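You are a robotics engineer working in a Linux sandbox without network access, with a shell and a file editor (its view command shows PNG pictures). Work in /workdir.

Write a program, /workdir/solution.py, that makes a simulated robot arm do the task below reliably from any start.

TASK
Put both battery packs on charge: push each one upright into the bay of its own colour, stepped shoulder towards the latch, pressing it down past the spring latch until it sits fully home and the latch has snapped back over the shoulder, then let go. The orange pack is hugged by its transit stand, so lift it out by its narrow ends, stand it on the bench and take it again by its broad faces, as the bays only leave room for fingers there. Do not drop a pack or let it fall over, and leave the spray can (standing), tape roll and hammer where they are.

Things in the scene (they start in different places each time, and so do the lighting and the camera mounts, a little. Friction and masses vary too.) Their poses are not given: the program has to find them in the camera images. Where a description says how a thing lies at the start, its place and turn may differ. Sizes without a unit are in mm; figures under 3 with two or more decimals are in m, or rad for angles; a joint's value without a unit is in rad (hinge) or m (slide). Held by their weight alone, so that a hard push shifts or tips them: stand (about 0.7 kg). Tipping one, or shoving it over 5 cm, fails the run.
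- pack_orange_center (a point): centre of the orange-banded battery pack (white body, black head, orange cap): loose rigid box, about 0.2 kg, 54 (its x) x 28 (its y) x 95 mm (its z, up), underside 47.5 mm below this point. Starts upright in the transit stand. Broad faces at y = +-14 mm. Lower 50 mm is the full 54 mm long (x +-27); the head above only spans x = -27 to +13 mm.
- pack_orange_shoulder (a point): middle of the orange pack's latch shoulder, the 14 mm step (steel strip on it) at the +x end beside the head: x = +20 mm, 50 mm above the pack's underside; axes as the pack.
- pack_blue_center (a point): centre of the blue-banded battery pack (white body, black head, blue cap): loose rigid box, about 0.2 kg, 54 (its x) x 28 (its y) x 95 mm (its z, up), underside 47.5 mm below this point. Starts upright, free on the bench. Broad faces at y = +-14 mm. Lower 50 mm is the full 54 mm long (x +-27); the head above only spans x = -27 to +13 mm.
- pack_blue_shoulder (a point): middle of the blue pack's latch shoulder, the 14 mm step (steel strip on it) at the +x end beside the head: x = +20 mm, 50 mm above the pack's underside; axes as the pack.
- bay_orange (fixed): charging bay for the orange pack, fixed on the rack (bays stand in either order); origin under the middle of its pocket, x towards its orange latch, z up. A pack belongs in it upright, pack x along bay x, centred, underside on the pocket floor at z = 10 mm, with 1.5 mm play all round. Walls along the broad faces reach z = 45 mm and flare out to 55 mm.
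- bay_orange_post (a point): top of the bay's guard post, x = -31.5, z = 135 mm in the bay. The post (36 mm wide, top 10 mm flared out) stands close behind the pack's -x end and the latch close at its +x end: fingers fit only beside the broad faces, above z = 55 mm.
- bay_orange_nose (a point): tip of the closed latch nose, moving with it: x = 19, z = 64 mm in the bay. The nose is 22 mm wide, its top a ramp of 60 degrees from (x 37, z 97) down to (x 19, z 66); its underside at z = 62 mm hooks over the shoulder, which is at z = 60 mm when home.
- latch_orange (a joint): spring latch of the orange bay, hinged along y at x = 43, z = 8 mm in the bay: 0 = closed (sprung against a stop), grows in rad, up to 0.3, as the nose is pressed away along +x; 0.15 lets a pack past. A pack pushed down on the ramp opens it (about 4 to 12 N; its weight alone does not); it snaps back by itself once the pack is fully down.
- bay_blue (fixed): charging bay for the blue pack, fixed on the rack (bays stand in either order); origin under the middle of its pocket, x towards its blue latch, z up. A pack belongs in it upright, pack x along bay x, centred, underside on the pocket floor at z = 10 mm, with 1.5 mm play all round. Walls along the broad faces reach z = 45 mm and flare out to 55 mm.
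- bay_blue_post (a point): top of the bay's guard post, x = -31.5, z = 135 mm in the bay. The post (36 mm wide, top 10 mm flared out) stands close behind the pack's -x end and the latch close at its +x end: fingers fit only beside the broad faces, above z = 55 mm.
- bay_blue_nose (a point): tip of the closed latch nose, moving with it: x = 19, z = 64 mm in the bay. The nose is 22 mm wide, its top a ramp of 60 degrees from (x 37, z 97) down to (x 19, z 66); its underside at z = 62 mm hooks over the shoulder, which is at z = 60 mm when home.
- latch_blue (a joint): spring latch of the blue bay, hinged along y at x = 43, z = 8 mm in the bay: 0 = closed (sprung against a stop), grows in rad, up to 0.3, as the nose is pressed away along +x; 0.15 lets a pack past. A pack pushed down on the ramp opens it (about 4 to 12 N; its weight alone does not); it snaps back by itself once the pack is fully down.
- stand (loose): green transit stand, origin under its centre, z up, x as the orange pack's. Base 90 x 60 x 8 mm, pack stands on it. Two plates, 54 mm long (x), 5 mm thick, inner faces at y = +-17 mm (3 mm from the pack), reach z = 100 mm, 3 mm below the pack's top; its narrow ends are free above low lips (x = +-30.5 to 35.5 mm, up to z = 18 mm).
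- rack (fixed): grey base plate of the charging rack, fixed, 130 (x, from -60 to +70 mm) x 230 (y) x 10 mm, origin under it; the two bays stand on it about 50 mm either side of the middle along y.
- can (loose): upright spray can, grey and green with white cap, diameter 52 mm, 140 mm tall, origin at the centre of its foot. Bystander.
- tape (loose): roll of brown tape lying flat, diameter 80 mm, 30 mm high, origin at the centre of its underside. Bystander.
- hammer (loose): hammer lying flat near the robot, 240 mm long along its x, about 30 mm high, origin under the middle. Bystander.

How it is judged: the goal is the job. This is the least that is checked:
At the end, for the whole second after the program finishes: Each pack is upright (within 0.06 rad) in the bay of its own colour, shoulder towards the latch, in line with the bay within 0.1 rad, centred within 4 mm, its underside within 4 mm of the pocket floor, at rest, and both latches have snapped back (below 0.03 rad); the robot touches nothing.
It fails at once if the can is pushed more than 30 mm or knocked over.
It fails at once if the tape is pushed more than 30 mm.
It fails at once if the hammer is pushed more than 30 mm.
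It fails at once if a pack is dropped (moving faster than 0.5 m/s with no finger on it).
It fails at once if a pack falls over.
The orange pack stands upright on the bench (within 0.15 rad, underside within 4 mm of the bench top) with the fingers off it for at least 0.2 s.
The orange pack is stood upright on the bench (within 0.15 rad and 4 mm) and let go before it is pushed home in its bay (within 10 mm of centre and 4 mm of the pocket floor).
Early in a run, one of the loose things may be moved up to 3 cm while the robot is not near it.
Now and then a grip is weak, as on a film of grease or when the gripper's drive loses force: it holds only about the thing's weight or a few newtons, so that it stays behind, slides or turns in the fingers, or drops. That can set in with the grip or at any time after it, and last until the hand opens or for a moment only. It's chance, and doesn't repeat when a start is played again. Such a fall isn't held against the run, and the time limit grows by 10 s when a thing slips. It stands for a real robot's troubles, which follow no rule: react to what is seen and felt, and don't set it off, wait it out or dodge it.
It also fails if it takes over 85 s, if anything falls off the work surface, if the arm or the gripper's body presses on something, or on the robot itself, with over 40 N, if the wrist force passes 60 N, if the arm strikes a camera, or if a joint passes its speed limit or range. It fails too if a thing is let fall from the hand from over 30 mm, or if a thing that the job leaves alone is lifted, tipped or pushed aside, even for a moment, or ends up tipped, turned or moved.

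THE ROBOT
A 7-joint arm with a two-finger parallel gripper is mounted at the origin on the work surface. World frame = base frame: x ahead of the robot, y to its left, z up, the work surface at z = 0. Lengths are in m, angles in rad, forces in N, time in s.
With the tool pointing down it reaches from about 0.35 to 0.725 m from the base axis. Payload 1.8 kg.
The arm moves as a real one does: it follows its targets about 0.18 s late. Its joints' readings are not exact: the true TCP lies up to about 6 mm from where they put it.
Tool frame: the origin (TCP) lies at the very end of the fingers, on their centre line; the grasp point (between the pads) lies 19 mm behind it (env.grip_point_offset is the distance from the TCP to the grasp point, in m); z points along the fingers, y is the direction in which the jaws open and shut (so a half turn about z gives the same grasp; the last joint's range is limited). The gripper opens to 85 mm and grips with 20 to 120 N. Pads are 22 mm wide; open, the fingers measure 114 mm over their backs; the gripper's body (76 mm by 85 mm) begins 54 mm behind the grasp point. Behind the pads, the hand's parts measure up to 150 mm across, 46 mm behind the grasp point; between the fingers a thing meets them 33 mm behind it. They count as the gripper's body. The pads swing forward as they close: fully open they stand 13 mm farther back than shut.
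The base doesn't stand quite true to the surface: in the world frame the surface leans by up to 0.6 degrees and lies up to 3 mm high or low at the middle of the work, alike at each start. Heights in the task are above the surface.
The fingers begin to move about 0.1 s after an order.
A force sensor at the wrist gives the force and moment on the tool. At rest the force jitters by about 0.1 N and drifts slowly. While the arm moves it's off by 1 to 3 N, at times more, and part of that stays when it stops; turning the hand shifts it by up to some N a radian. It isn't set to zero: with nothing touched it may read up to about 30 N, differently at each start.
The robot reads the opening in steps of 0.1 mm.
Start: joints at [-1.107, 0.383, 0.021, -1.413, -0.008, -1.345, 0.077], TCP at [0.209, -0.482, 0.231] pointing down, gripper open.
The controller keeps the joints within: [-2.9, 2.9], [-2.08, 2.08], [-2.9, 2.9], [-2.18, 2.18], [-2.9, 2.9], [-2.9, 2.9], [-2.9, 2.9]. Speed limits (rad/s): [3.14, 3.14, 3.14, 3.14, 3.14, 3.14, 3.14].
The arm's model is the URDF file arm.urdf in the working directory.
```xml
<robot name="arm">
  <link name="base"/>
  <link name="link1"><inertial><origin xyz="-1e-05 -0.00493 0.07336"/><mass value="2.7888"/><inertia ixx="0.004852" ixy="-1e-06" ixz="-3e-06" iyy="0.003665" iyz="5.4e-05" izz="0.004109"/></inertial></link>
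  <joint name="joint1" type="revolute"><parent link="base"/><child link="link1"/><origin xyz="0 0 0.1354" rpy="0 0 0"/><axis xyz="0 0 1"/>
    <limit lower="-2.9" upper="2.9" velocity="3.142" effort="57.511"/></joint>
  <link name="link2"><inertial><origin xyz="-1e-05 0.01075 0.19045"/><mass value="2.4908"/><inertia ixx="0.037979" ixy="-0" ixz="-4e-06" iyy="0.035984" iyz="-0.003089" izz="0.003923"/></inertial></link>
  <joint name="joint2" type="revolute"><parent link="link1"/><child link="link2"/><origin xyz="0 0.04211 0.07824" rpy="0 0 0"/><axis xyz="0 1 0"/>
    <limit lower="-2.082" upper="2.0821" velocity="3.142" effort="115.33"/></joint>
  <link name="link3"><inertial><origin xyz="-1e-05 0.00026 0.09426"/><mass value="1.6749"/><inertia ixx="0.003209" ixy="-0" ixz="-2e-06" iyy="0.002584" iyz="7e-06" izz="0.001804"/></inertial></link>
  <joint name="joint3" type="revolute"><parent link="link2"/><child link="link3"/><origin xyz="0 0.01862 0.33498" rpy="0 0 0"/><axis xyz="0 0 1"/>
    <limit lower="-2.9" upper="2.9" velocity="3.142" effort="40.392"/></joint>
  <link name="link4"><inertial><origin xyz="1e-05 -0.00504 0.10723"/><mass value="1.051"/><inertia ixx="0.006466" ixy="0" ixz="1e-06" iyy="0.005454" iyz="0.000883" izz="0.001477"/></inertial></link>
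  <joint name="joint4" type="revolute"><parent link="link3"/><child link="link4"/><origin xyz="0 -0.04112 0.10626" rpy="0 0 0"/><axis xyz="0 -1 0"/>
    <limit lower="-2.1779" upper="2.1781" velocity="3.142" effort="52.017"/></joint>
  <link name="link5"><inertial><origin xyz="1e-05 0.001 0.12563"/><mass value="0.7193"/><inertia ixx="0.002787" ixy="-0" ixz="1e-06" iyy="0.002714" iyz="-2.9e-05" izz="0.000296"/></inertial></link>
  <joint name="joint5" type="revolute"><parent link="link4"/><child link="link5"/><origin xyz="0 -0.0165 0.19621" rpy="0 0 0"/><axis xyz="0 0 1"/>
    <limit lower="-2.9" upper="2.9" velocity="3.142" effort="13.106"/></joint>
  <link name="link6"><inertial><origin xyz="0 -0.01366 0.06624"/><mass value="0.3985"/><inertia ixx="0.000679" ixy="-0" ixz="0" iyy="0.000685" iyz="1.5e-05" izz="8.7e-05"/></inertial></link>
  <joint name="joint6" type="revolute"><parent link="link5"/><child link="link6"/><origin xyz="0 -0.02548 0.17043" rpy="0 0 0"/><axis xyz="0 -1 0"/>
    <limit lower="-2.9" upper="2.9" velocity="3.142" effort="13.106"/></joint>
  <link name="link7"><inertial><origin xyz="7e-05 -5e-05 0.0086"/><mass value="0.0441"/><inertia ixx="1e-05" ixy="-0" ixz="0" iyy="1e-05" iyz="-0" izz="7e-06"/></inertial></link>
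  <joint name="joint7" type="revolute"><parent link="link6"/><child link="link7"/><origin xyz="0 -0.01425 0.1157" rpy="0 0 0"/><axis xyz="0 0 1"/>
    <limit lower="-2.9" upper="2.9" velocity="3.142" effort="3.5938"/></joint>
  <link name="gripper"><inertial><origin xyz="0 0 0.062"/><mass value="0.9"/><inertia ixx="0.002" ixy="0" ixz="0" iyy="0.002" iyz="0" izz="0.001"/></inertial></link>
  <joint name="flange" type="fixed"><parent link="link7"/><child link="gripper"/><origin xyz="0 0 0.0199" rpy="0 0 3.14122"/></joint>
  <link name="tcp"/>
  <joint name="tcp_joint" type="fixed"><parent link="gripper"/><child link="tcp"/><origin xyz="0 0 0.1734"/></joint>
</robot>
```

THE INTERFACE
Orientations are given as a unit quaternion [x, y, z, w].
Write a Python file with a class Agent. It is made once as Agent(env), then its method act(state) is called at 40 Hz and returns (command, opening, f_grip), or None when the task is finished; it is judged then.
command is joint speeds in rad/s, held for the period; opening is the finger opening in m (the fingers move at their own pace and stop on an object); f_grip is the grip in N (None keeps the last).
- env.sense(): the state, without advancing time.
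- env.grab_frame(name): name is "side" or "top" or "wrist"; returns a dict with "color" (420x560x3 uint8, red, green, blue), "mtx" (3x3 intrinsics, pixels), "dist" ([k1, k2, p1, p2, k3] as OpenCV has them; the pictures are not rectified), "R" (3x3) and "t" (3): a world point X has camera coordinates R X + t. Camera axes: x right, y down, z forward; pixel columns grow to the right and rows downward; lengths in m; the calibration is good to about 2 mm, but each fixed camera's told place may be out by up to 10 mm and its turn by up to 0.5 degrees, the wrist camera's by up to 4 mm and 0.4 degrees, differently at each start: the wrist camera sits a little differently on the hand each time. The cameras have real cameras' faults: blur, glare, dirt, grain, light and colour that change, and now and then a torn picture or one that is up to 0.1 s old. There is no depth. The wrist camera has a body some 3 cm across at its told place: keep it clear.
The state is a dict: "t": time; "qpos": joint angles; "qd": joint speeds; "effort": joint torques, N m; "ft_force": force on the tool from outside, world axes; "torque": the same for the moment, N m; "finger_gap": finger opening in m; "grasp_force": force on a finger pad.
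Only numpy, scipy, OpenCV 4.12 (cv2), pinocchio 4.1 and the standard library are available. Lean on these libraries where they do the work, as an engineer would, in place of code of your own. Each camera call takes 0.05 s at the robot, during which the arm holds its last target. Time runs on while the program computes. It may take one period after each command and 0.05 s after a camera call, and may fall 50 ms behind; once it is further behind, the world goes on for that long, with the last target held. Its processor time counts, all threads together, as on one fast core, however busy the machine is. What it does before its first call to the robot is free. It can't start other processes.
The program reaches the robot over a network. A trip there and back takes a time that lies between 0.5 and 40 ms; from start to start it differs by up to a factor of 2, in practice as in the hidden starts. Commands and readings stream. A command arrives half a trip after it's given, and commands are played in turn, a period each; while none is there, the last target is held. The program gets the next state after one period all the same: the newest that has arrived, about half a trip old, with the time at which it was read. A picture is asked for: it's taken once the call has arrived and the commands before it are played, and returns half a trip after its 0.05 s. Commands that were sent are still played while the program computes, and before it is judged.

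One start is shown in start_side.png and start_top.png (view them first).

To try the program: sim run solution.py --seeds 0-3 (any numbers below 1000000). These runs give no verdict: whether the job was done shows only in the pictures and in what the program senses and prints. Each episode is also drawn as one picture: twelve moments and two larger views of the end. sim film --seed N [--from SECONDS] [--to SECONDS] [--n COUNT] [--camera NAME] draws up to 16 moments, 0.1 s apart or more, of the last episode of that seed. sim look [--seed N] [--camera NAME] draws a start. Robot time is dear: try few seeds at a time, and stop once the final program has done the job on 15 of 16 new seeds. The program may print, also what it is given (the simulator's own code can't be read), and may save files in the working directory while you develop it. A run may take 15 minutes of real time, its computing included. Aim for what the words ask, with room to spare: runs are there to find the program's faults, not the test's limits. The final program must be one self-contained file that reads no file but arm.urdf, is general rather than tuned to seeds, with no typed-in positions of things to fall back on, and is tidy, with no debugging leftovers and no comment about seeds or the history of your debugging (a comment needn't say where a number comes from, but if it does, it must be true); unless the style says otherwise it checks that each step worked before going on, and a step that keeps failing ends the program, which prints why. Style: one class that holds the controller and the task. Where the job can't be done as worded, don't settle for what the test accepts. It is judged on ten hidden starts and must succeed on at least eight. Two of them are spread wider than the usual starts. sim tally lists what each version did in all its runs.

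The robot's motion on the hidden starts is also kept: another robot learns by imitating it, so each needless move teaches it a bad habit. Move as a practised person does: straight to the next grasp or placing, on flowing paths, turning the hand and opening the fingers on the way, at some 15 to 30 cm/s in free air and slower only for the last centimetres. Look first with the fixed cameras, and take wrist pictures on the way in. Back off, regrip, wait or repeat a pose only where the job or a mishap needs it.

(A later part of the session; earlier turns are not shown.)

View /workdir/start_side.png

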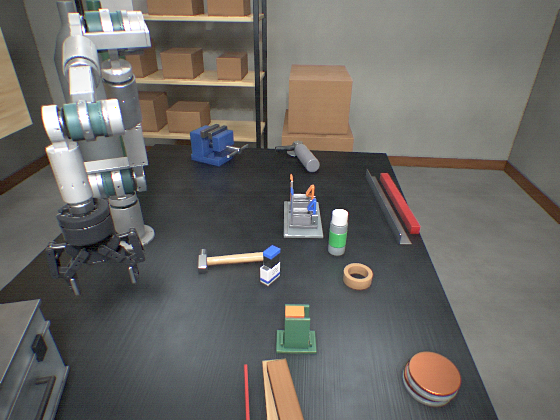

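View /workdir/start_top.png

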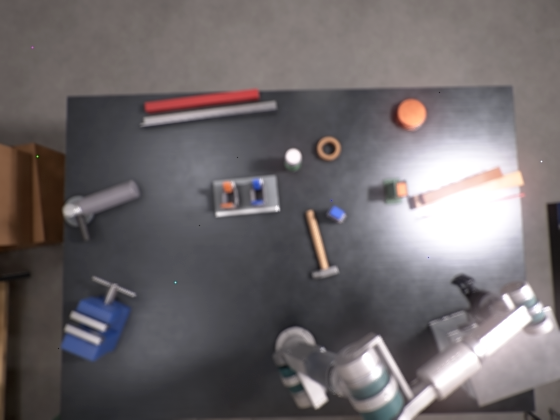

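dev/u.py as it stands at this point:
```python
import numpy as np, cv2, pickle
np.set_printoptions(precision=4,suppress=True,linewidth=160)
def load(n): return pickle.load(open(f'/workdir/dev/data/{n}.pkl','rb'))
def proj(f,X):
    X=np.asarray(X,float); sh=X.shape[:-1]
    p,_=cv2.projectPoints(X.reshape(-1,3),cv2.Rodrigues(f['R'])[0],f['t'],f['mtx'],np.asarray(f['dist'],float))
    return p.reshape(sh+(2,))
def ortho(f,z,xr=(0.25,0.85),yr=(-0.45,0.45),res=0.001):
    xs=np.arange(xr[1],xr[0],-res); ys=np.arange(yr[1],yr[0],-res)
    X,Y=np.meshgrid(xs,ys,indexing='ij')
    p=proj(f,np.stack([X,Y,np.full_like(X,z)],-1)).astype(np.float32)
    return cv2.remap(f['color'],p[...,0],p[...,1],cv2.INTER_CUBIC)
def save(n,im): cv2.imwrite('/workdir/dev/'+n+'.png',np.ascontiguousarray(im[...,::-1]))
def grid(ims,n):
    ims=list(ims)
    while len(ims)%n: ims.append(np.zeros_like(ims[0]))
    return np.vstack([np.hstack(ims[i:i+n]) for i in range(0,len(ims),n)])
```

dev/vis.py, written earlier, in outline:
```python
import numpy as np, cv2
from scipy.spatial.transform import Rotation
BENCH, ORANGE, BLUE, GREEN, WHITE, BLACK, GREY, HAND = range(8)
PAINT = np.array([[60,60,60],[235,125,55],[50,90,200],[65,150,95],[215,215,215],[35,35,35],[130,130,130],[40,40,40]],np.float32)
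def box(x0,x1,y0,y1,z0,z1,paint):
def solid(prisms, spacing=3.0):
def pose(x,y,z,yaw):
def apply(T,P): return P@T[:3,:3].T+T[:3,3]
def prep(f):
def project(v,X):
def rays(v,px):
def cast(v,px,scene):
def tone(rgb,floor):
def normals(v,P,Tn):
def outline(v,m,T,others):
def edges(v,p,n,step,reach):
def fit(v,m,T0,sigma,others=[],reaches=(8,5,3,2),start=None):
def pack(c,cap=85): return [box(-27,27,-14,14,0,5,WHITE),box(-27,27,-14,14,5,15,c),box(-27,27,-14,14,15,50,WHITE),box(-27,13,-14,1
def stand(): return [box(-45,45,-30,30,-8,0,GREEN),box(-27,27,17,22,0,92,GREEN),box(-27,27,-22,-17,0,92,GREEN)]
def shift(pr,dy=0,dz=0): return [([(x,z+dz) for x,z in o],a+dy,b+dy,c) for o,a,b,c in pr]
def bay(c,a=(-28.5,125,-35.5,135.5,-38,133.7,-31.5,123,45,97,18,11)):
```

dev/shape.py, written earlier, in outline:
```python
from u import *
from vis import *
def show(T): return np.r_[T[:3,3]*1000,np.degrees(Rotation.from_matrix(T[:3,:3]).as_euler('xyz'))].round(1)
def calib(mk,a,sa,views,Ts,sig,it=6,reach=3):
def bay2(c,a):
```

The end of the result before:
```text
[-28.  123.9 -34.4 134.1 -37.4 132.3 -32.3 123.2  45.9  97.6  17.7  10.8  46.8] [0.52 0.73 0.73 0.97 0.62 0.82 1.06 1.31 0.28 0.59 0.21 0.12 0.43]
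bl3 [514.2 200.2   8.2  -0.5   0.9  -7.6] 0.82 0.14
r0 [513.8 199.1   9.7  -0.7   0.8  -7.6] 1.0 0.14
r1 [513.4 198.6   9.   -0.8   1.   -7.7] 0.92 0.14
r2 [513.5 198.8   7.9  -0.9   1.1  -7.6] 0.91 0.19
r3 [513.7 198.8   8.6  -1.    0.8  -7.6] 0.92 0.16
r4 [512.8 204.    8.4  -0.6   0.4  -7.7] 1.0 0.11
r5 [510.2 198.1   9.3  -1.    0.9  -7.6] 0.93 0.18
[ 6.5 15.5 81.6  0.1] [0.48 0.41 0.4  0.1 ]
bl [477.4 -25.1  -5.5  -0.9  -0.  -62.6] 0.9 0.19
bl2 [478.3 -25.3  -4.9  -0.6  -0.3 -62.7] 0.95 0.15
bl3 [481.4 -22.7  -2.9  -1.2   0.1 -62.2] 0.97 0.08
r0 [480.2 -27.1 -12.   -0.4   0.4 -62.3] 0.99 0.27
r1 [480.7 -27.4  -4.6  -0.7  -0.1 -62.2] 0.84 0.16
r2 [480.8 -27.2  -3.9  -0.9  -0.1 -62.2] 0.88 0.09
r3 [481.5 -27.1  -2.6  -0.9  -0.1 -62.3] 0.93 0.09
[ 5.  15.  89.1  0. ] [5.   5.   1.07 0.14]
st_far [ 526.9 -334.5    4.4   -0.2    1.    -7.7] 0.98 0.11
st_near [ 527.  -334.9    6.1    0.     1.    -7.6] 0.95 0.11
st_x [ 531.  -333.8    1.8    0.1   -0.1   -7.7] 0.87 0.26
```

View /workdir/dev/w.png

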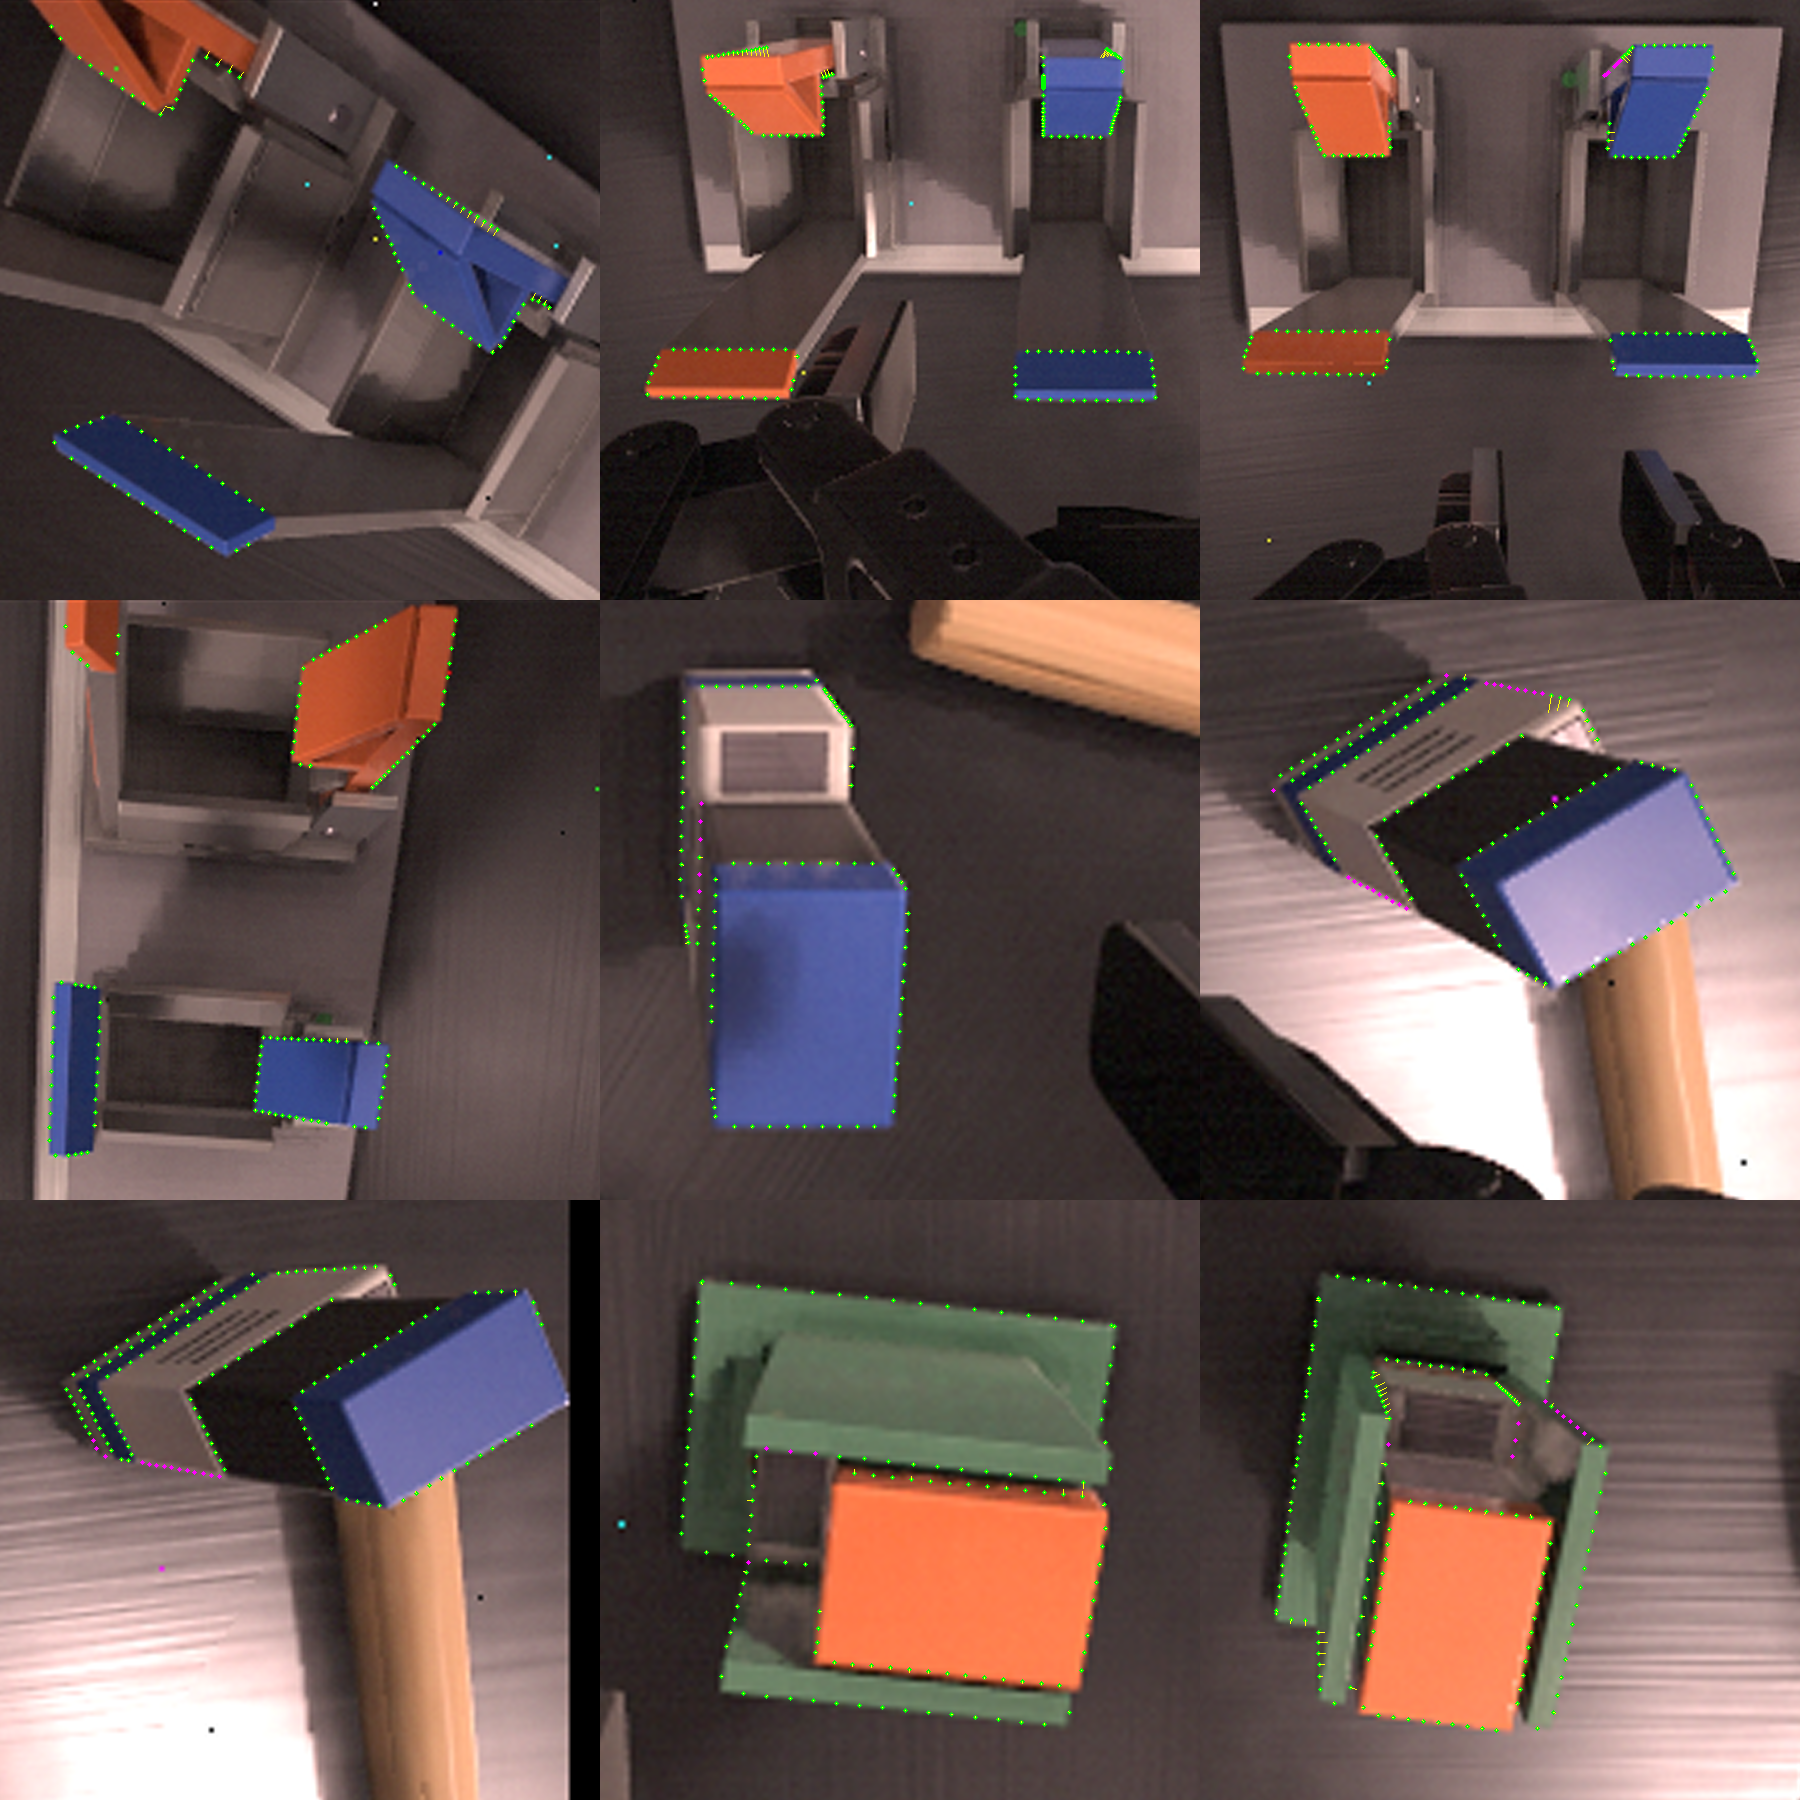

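```bash
cd /workdir/dev; cat > ba.py <<'E'
from u import *
from vis import *
from shape import show
import pinocchio as pin
from scipy.optimize import least_squares
m=pin.buildModelFromUrdf('../arm.urdf');d=m.createData()
def fk(q): pin.framesForwardKinematics(m,d,q);return d.oMf[m.getFrameId('tcp')].homogeneous.copy()
def ex(x): T=np.eye(4);T[:3,:3]=Rotation.from_rotvec(x[3:]).as_matrix();T[:3,3]=x[:3];return T
def lg(T): return np.r_[T[:3,3],Rotation.from_matrix(T[:3,:3]).as_rotvec()]
inv=np.linalg.inv
G=load('fits5');off0=load('start_5')['st']['qpos']-np.array([-1.107, 0.383, 0.021, -1.413, -0.008, -1.345, 0.077])
for name,k,free in (('none',0,0),('start',1,0),('neg',-1,0),('free',0,1)):
    def res(x,pr=False):
        r=[x[:3]/.003,x[3:6]/.005,x[6:13]/(.006 if free else 1e-6)]
        for j,(V,Ts) in enumerate(G):
            O=Ts[2]@ex(x[13+6*j:19+6*j])
            if pr: print(show(O))
            for v,T in zip(V,Ts):
                q=v['st']['qpos'];e=lg(inv(O)@fk(q-k*off0-x[6:13])@ex(x[:6])@inv(fk(q))@T)
                r.append(e/[.0005,.0005,.0015,.005,.005,.003])
                if pr and k==1: print('   ',v['tag'],(e*1000).round(1))
        return np.concatenate(r)
    s=least_squares(res,np.zeros(31),loss='soft_l1');print(name,s.cost,(s.x[:13]*1000).round(1));res(s.x,True)
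print(off0*1000)
# finger positions over the starts
ref=cv2.cvtColor(load('start_4')['wrist0']['color'],cv2.COLOR_RGB2GRAY).astype(np.float32)
def gm(g): g=cv2.GaussianBlur(np.log(g+10),(0,0),1);return np.sqrt(np.hypot(cv2.Sobel(g,5,1,0),cv2.Sobel(g,5,0,1)))
for s in range(18):
    g=cv2.cvtColor(load(f'start_{s}')['wrist0']['color'],cv2.COLOR_RGB2GRAY).astype(np.float32);o=[]
    for x0,x1,y0,y1 in ((185,245,245,310),(370,460,245,320),(280,380,318,340)):
        R=cv2.matchTemplate(gm(g)[y0-12:y1+12,x0-12:x1+12],gm(ref)[y0:y1,x0:x1],cv2.TM_CCOEFF_NORMED);_,mx,_,l=cv2.minMaxLoc(R);o.append((l[0]-12,l[1]-12,round(mx,2)))
    print(s,o)
E
python3 ba.py
```

```text
none 40.31911227292862 [-2.  -1.2  0.   3.4 -1.7  1.1 -0.   0.  -0.  -0.  -0.  -0.  -0. ]
[511.4 200.8   8.7  -0.7   0.9  -7.7]
[478.8 -24.4  -4.9  -0.7   0.1 -62.4]
[ 528.7 -332.3    4.3    0.1    0.6   -7.7]
start 51.733742151849405 [-1.4 -1.2 -0.2  7.2 -3.7 12.7 -0.   0.  -0.  -0.  -0.  -0.  -0. ]
[516.  195.7   9.5  -1.    0.6  -8.3]
    bl3 [-0.2 -0.8 -1.9  1.9  6.9  0.9]
    r0 [ 0.1 -2.   0.5  0.6  2.6 -1.2]
    r1 [ 0.5 -0.3  0.6  1.4  1.1 -1.8]
    r2 [ 0.   0.3 -0.4  1.1  3.1  0.4]
    r3 [ 0.3  0.4  0.6  0.7 -2.7  0.7]
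    r4 [-1.3  0.7 -1.4 -6.4 -3.9 -0.1]
    r5 [ -0.1   0.2   1.4  -1.5 -12.1   1. ]
[481.  -29.4  -3.2  -0.6  -0.4 -63. ]
    bl [-1.4  0.1 -1.4  0.2 -3.  -3.8]
    bl2 [-1.2  0.7 -0.7  5.6 -7.7 -4.8]
    bl3 [ -1.8   0.2   1.5 -17.1   2.5   2.6]
    r0 [ 1.6 -2.7 -7.4  1.1  8.5 -1.4]
    r1 [ 0.6 -0.6  0.2  1.4 -1.   0.3]
    r2 [ 0.2 -0.2  0.8 -1.4  0.1  3. ]
    r3 [0.5 0.5 2.1 0.1 1.3 2.2]
[ 527.3 -339.2    5.8   -0.5    0.5   -8.4]
    st_far [-0.1 -0.8  0.1 -3.4  2.6 -0.8]
    st_near [ 0.2 -0.   1.8 -0.2  1.7  1.1]
    st_x [-0.1  1.2 -2.5  3.6 -6.4 -0.2]
neg 55.18757666487154 [-2.2 -1.4 -0.   0.7 -1.5 -8.9 -0.   0.   0.  -0.   0.  -0.   0. ]
[507.1 206.5   8.3  -0.2   1.4  -7.1]
[475.9 -18.6  -6.4  -0.9   0.7 -61.8]
[ 530.4 -325.7    3.3    0.9    0.7   -7.2]
free 32.4278551902185 [-1.9 -1.6  0.1  2.1 -1.9 -1.7 -0.   0.9  2.1 -3.4 -4.1 -4.8  2.5]
[515.1 203.1  10.6  -0.3   0.5  -7.6]
[482.8 -22.3  -4.   -0.2   0.1 -62.3]
[ 532.7 -333.7    6.3    0.1    0.2   -7.6]
[-2.2427  0.3358  4.7743 -0.6936 11.255  -2.6302 -1.3159]
0 [(-8, 10, 0.51), (-2, 8, 0.45), (-12, 8, 0.34)]
1 [(1, 11, 0.56), (10, 12, 0.51), (-5, -11, 0.31)]
2 [(0, 10, 0.65), (2, 9, 0.56), (-4, 12, 0.39)]
3 [(-2, 7, 0.72), (8, 9, 0.62), (8, 12, 0.73)]
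4 [(0, 0, 1.0), (0, 0, 1.0), (0, 0, 1.0)]
5 [(1, -2, 0.69), (4, -1, 0.6), (0, -4, 0.39)]
6 [(0, 9, 0.52), (12, 10, 0.39), (4, 12, 0.24)]
7 [(-4, 7, 0.62), (3, 7, 0.61), (3, 11, 0.71)]
8 [(-5, 8, 0.56), (1, 7, 0.48), (12, 12, 0.49)]
9 [(1, 7, 0.63), (5, 4, 0.52), (1, 12, 0.54)]
10 [(-5, 8, 0.66), (-4, 7, 0.71), (-6, 10, 0.8)]
11 [(2, 10, 0.66), (3, 10, 0.67), (-4, 12, 0.71)]
12 [(-4, 6, 0.49), (4, 5, 0.43), (6, 12, 0.44)]
13 [(1, 8, 0.58), (6, 5, 0.53), (1, 12, 0.26)]
14 [(0, 10, 0.6), (3, 7, 0.49), (-1, 12, 0.39)]
15 [(-11, 7, 0.45), (-1, 8, 0.49), (-12, 6, 0.37)]
16 [(-4, 12, 0.44), (2, 10, 0.44), (-8, 12, 0.37)]
17 [(-4, 4, 0.52), (9, 7, 0.5), (12, 9, 0.5)]
```

```bash
cd /workdir/dev; python3 - <<'E'
from u import *
from vis import *
import pinocchio as pin
m=pin.buildModelFromUrdf('../arm.urdf');d=m.createData()
def fk(q): pin.framesForwardKinematics(m,d,q);return d.oMf[m.getFrameId('tcp')].homogeneous.copy()
ims=[]
for s in (0,1,3,5,6,7,9,12,14,17):
    D=load(f'start_{s}');f=D['wrist0'];T=fk(D['st']['qpos'])
    im=f['color'][235:345,185:455].astype(np.float32);im=(255*(im/np.percentile(im,99.5)).clip(0,1)**.7).astype(np.uint8)
    z=3.5;im=cv2.resize(im,None,fx=z,fy=z,interpolation=cv2.INTER_CUBIC)
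    if s==5:
      for sg in (-1,1):
        P=np.array([[x,sg*y,zz] for x in (-11,11) for y in (42.6,50) for zz in (-13,-50.5)])/1e3
        for p in proj(f,apply(T,P)): cv2.circle(im,tuple(((p-[185,235]+.5)*z).astype(int)),2,(0,255,0),-1)
    ims.append(im)
save('w',grid(ims,2))
E
```

View /workdir/dev/w.png

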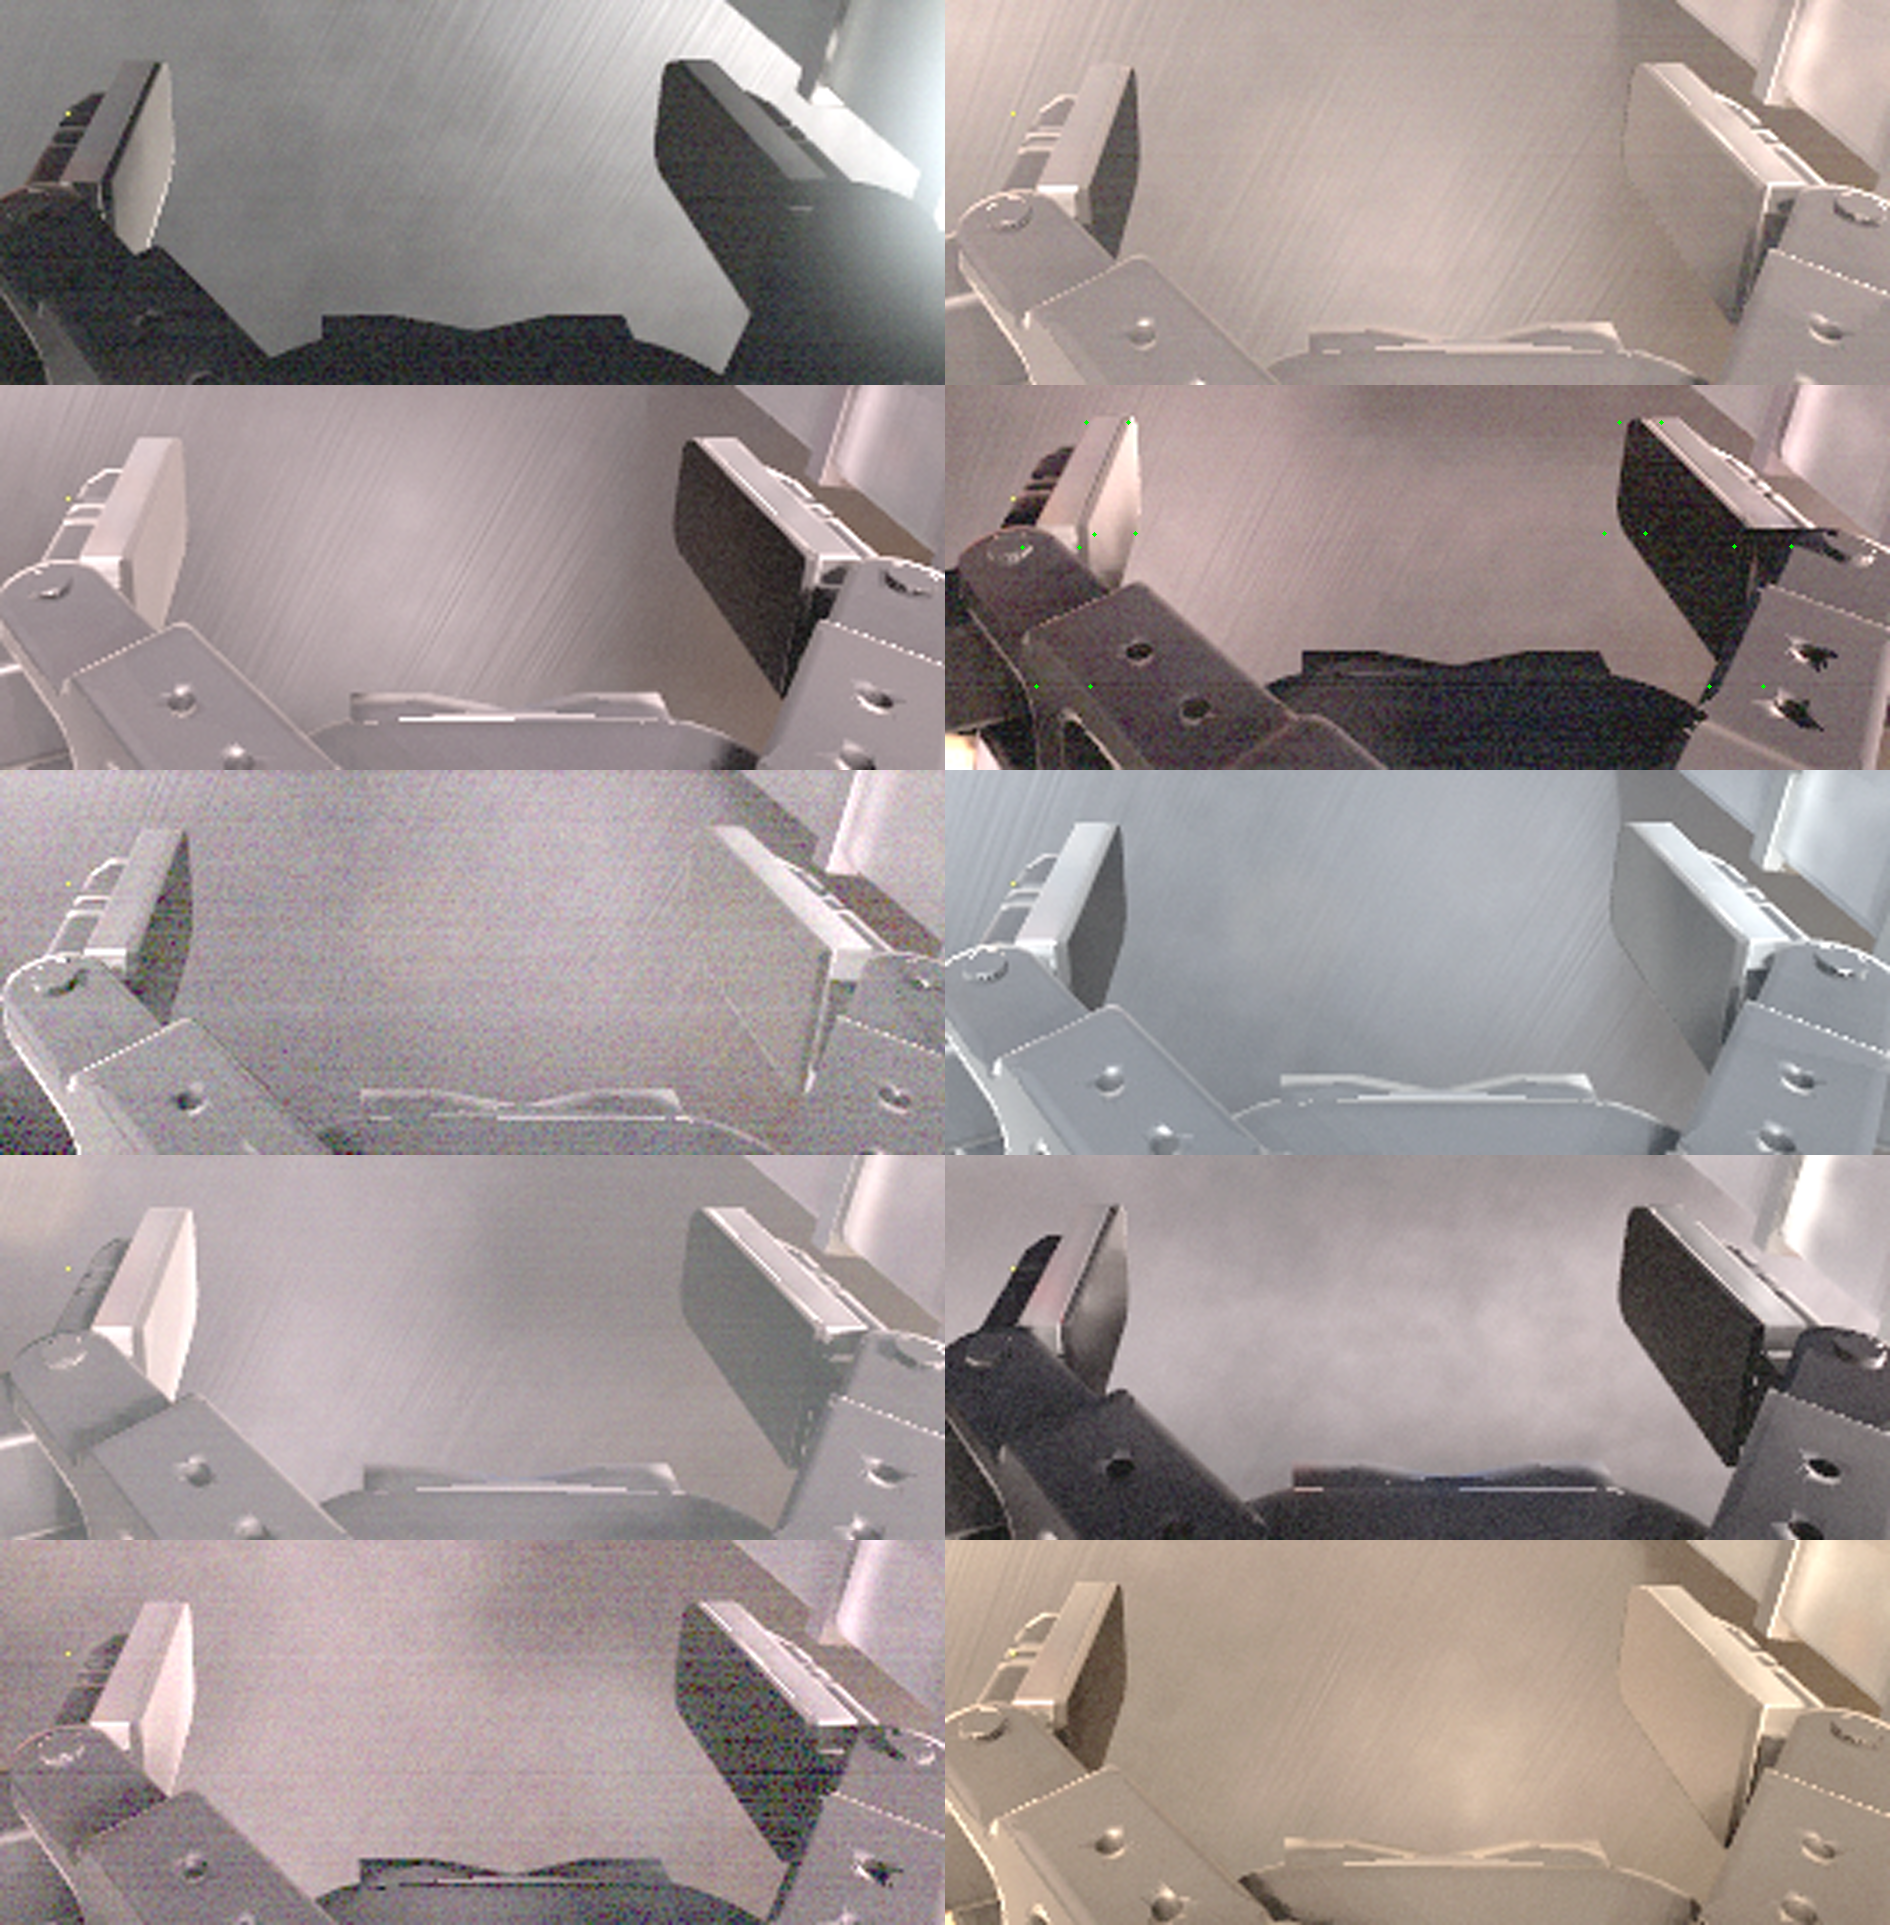

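```bash
cd /workdir/dev; python3 - <<'E'
from u import *
import pinocchio as pin
m=pin.buildModelFromUrdf('../arm.urdf');d=m.createData()
F,L=load('fly5')
t=np.array([l['t'] for l in L]);q=np.array([l['qpos'] for l in L]);qc=np.array([l['qc'] for l in L]);tau=np.array([l['effort'] for l in L])
qc=qc-(q[0]-np.array([-1.107, 0.383, 0.021, -1.413, -0.008, -1.345, 0.077]))
g=np.array([pin.computeGeneralizedGravity(m,d,x).copy() for x in q]);v=np.gradient(q,t,axis=0)
k=t>1
for j in (0,1,3,5,6):
    best=[]
    for dl in np.arange(0,.3,.0125):
        c=np.interp(t-dl,t,qc[:,j]);e=c-q[:,j]
        A=np.c_[tau[:,j]-g[:,j],v[:,j],np.ones(len(t))]
        x=np.linalg.lstsq(A[k],e[k],rcond=None)[0];best.append((np.std((A@x-e)[k]),dl,x))
    s,dl,x=min(best,key=lambda b:b[0]);print(j,'res %.2f mrad delay %.3f Kp %.0f Kd/Kp %.3f'%(s*1e3,dl,1/x[0],x[1]),x[2])
    best=[]
    for dl in np.arange(0.1,.3,.0125):
      for v0 in (.005,.01,.02,.05,.1):
        c=np.interp(t-dl,t,qc[:,j]);e=c-q[:,j]
        A=np.c_[np.tanh(v[:,j]/v0),np.ones(len(t))]
        x=np.linalg.lstsq(A[k],e[k],rcond=None)[0];best.append((np.std((A@x-e)[k]),dl,v0,x))
    print('    ',min(best,key=lambda b:b[0]))
for i in range(0,30,2): print(t[i],(q[i]-qc[i])*1e3)
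for i in range(140,235,3): print('%.2f'%t[i],((q-qc)*1e3)[i,[1,3,5]],v[i,[1,3,5]],(tau-g)[i,[1,3,5]])
E
```

```text
0 res 1.38 mrad delay 0.288 Kp 2525 Kd/Kp -0.047 -0.0009291575329145943
     (np.float64(0.0015165019849171818), np.float64(0.23749999999999996), 0.1, array([ 0.0013, -0.0006]))
1 res 2.57 mrad delay 0.163 Kp 3134 Kd/Kp 0.079 -0.0004655586829690611
     (np.float64(0.0025463002664735963), np.float64(0.22499999999999998), 0.01, array([ 0.0037, -0.0004]))
3 res 2.52 mrad delay 0.150 Kp 3157 Kd/Kp 0.101 0.0007319505991160574
     (np.float64(0.0029861525693223585), np.float64(0.23749999999999996), 0.02, array([0.0031, 0.0004]))
5 res 1.45 mrad delay 0.138 Kp 627 Kd/Kp 0.103 -0.000576825741786538
     (np.float64(0.0019787573339219004), np.float64(0.22499999999999998), 0.02, array([ 0.0024, -0.0003]))
6 res 2.97 mrad delay 0.150 Kp -78 Kd/Kp 0.090 0.00045603907498108914
     (np.float64(0.00872868321249073), np.float64(0.23749999999999996), 0.05, array([0.0011, 0.0002]))
0.0 [ -9.7747   3.0272   4.7743   4.6008  24.3408  -8.175  -11.8042]
0.3 [-10.3726   3.0639   4.8138   4.8746  25.0082  -8.3049 -12.8103]
0.35 [-12.6371   3.2684   4.7832   5.5219  24.592   -8.7354 -16.3761]
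0.4 [-16.2616   3.2921   4.7256   6.7656  20.9805  -9.1579 -21.5134]
0.45 [-21.7499   3.0335   4.6943   8.9569  14.8845  -8.1796 -30.4739]
0.5 [-30.1579   3.1701   4.0825  11.7616  11.5223  -8.6706 -44.302 ]
0.55 [-41.3142   3.4584   3.2654  15.1196   8.0119  -9.6783 -62.5201]
0.6 [-54.7303   3.4924   2.2286  17.3546   4.5012 -10.8498 -84.147 ]
0.65 [ -69.6691    3.239     1.2425   18.3952    2.9815  -12.8292 -107.9088]
0.7 [ -85.1763    2.2886    0.6593   18.4303    2.3963  -14.6594 -132.7424]
0.75 [-100.7309    0.3911    0.4319   17.6159    2.3206  -16.0334 -157.5699]
0.8 [-115.6515   -2.6193    0.3251   15.4418    2.1301  -16.9004 -181.2232]
0.85 [-129.2681   -6.7293    0.2524   11.5743    2.0317  -17.1014 -202.7258]
0.9 [-140.9694  -11.972     0.2617    5.9096    2.2842  -16.5196 -221.2015]
0.95 [-150.2048  -18.8653    0.2972   -1.3497    2.9821  -15.2772 -235.9169]
3.84 [-0.0325 -0.4219  0.0118] [-0.0003  0.0004 -0.0001] [5.7802 2.7248 0.469 ]
4.01 [ 0.209  -0.5252  0.134 ] [ 0.0009 -0.0004 -0.0001] [5.7775 2.7167 0.5291]
4.08 [ 0.3079 -0.8231  0.7318] [ 0.0003 -0.0005  0.0025] [5.8516 2.6941 0.4203]
4.16 [ 0.7184 -1.4979  1.7418] [-0.0014  0.0006 -0.0001] [5.8133 2.7594 0.446 ]
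4.23 [ 1.3085 -2.5624  3.3883] [ 0.0004 -0.0002 -0.0002] [5.5911 2.9439 0.2786]
4.31 [ 2.1162 -3.7815  5.7088] [0.0003 0.0106 0.0007] [ 5.0902  2.7902 -0.0061]
4.38 [ 3.1033 -4.7919  8.6006] [ 0.0008  0.0134 -0.0053] [ 4.1916  2.7067 -0.4847]
4.46 [ 4.2945 -6.0277 10.5862] [ 0.0001  0.0161 -0.0247] [ 2.9014  2.7272 -0.3651]
4.53 [ 5.628  -7.2026 12.3336] [-0.0002  0.0212 -0.0329] [ 1.3627  2.7313 -0.3723]
4.61 [ 7.0345 -8.182  13.7811] [ 0.0001  0.0263 -0.0402] [-0.5271  2.7436 -0.4488]
4.68 [ 8.4548 -8.9133 14.822 ] [-0.0001  0.0306 -0.0464] [-2.613   2.7675 -0.4218]
4.76 [ 9.8432 -9.3412 15.3951] [ 0.      0.0341 -0.0512] [-4.8294  2.7314 -0.3713]
4.83 [11.0263 -9.4953 15.4885] [-0.0075  0.0339 -0.0546] [-5.9876  2.8463 -0.4073]
4.91 [11.1657 -9.2484 15.0071] [-0.0167  0.0384 -0.0546] [-5.5262  2.7022 -0.4335]
4.98 [10.8677 -8.5788 14.0543] [-0.0173  0.037  -0.0538] [-5.4554  2.7037 -0.3995]
5.06 [10.3966 -7.6484 12.6797] [-0.0164  0.0344 -0.0504] [-5.4157  2.6971 -0.4043]
5.13 [ 9.8173 -6.4984 10.9644] [-0.0146  0.031  -0.0452] [-5.388   2.6917 -0.4127]
5.21 [ 9.1788 -5.1786  9.049 ] [-0.0124  0.0265 -0.0385] [-5.3574  2.6961 -0.42  ]
5.28 [ 8.5519 -3.8416  7.0939] [-0.0098  0.0212 -0.0308] [-5.3627  2.6418 -0.4147]
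5.36 [ 7.9804 -2.6045  5.3033] [-0.0072  0.0157 -0.0227] [-5.3458  2.668  -0.392 ]
5.43 [ 7.5444 -1.6474  3.9076] [-0.0046  0.0102 -0.0151] [-5.358   2.6557 -0.3856]
5.51 [ 7.2842 -1.0529  3.0315] [-0.0031  0.0055 -0.0096] [-5.3856  2.725  -0.3774]
5.58 [ 6.6257 -0.888   2.1045] [-0.017   0.0014 -0.0121] [-5.8388  2.8714 -0.4169]
5.66 [ 5.0495 -0.6508  1.4396] [-0.022   0.0032 -0.0071] [-5.4017  2.707  -0.3995]
5.73 [ 3.5142 -0.481   1.0108] [-0.0183  0.0012 -0.0047] [-5.3105  2.6604 -0.3785]
5.81 [ 2.3518 -0.4608  0.7248] [-0.0128 -0.     -0.0032] [-5.3357  2.6566 -0.4083]
5.88 [ 1.5536 -0.4613  0.5392] [-0.0089  0.     -0.002 ] [-5.3786  2.6849 -0.3773]
6.06 [ 0.7789 -0.2202  0.193 ] [-0.0028 -0.     -0.001 ] [-5.3927  2.6974 -0.4068]
6.13 [ 2.5162  3.1093 -1.2886] [-0.0016 -0.     -0.0004] [-5.3752  2.6478 -0.3901]
6.21 [ 8.0119 12.9182 -5.4942] [-0.0035 -0.0001  0.0002] [-5.6169  2.3336 -0.3754]
6.28 [ 17.7642  31.0527 -13.232 ] [-0.0183 -0.0003 -0.0001] [-6.0424  0.0121  0.0098]
6.36 [ 30.461   56.5245 -22.8044] [-0.0619 -0.0708  0.0804] [-5.6329 -2.995   0.3834]
```

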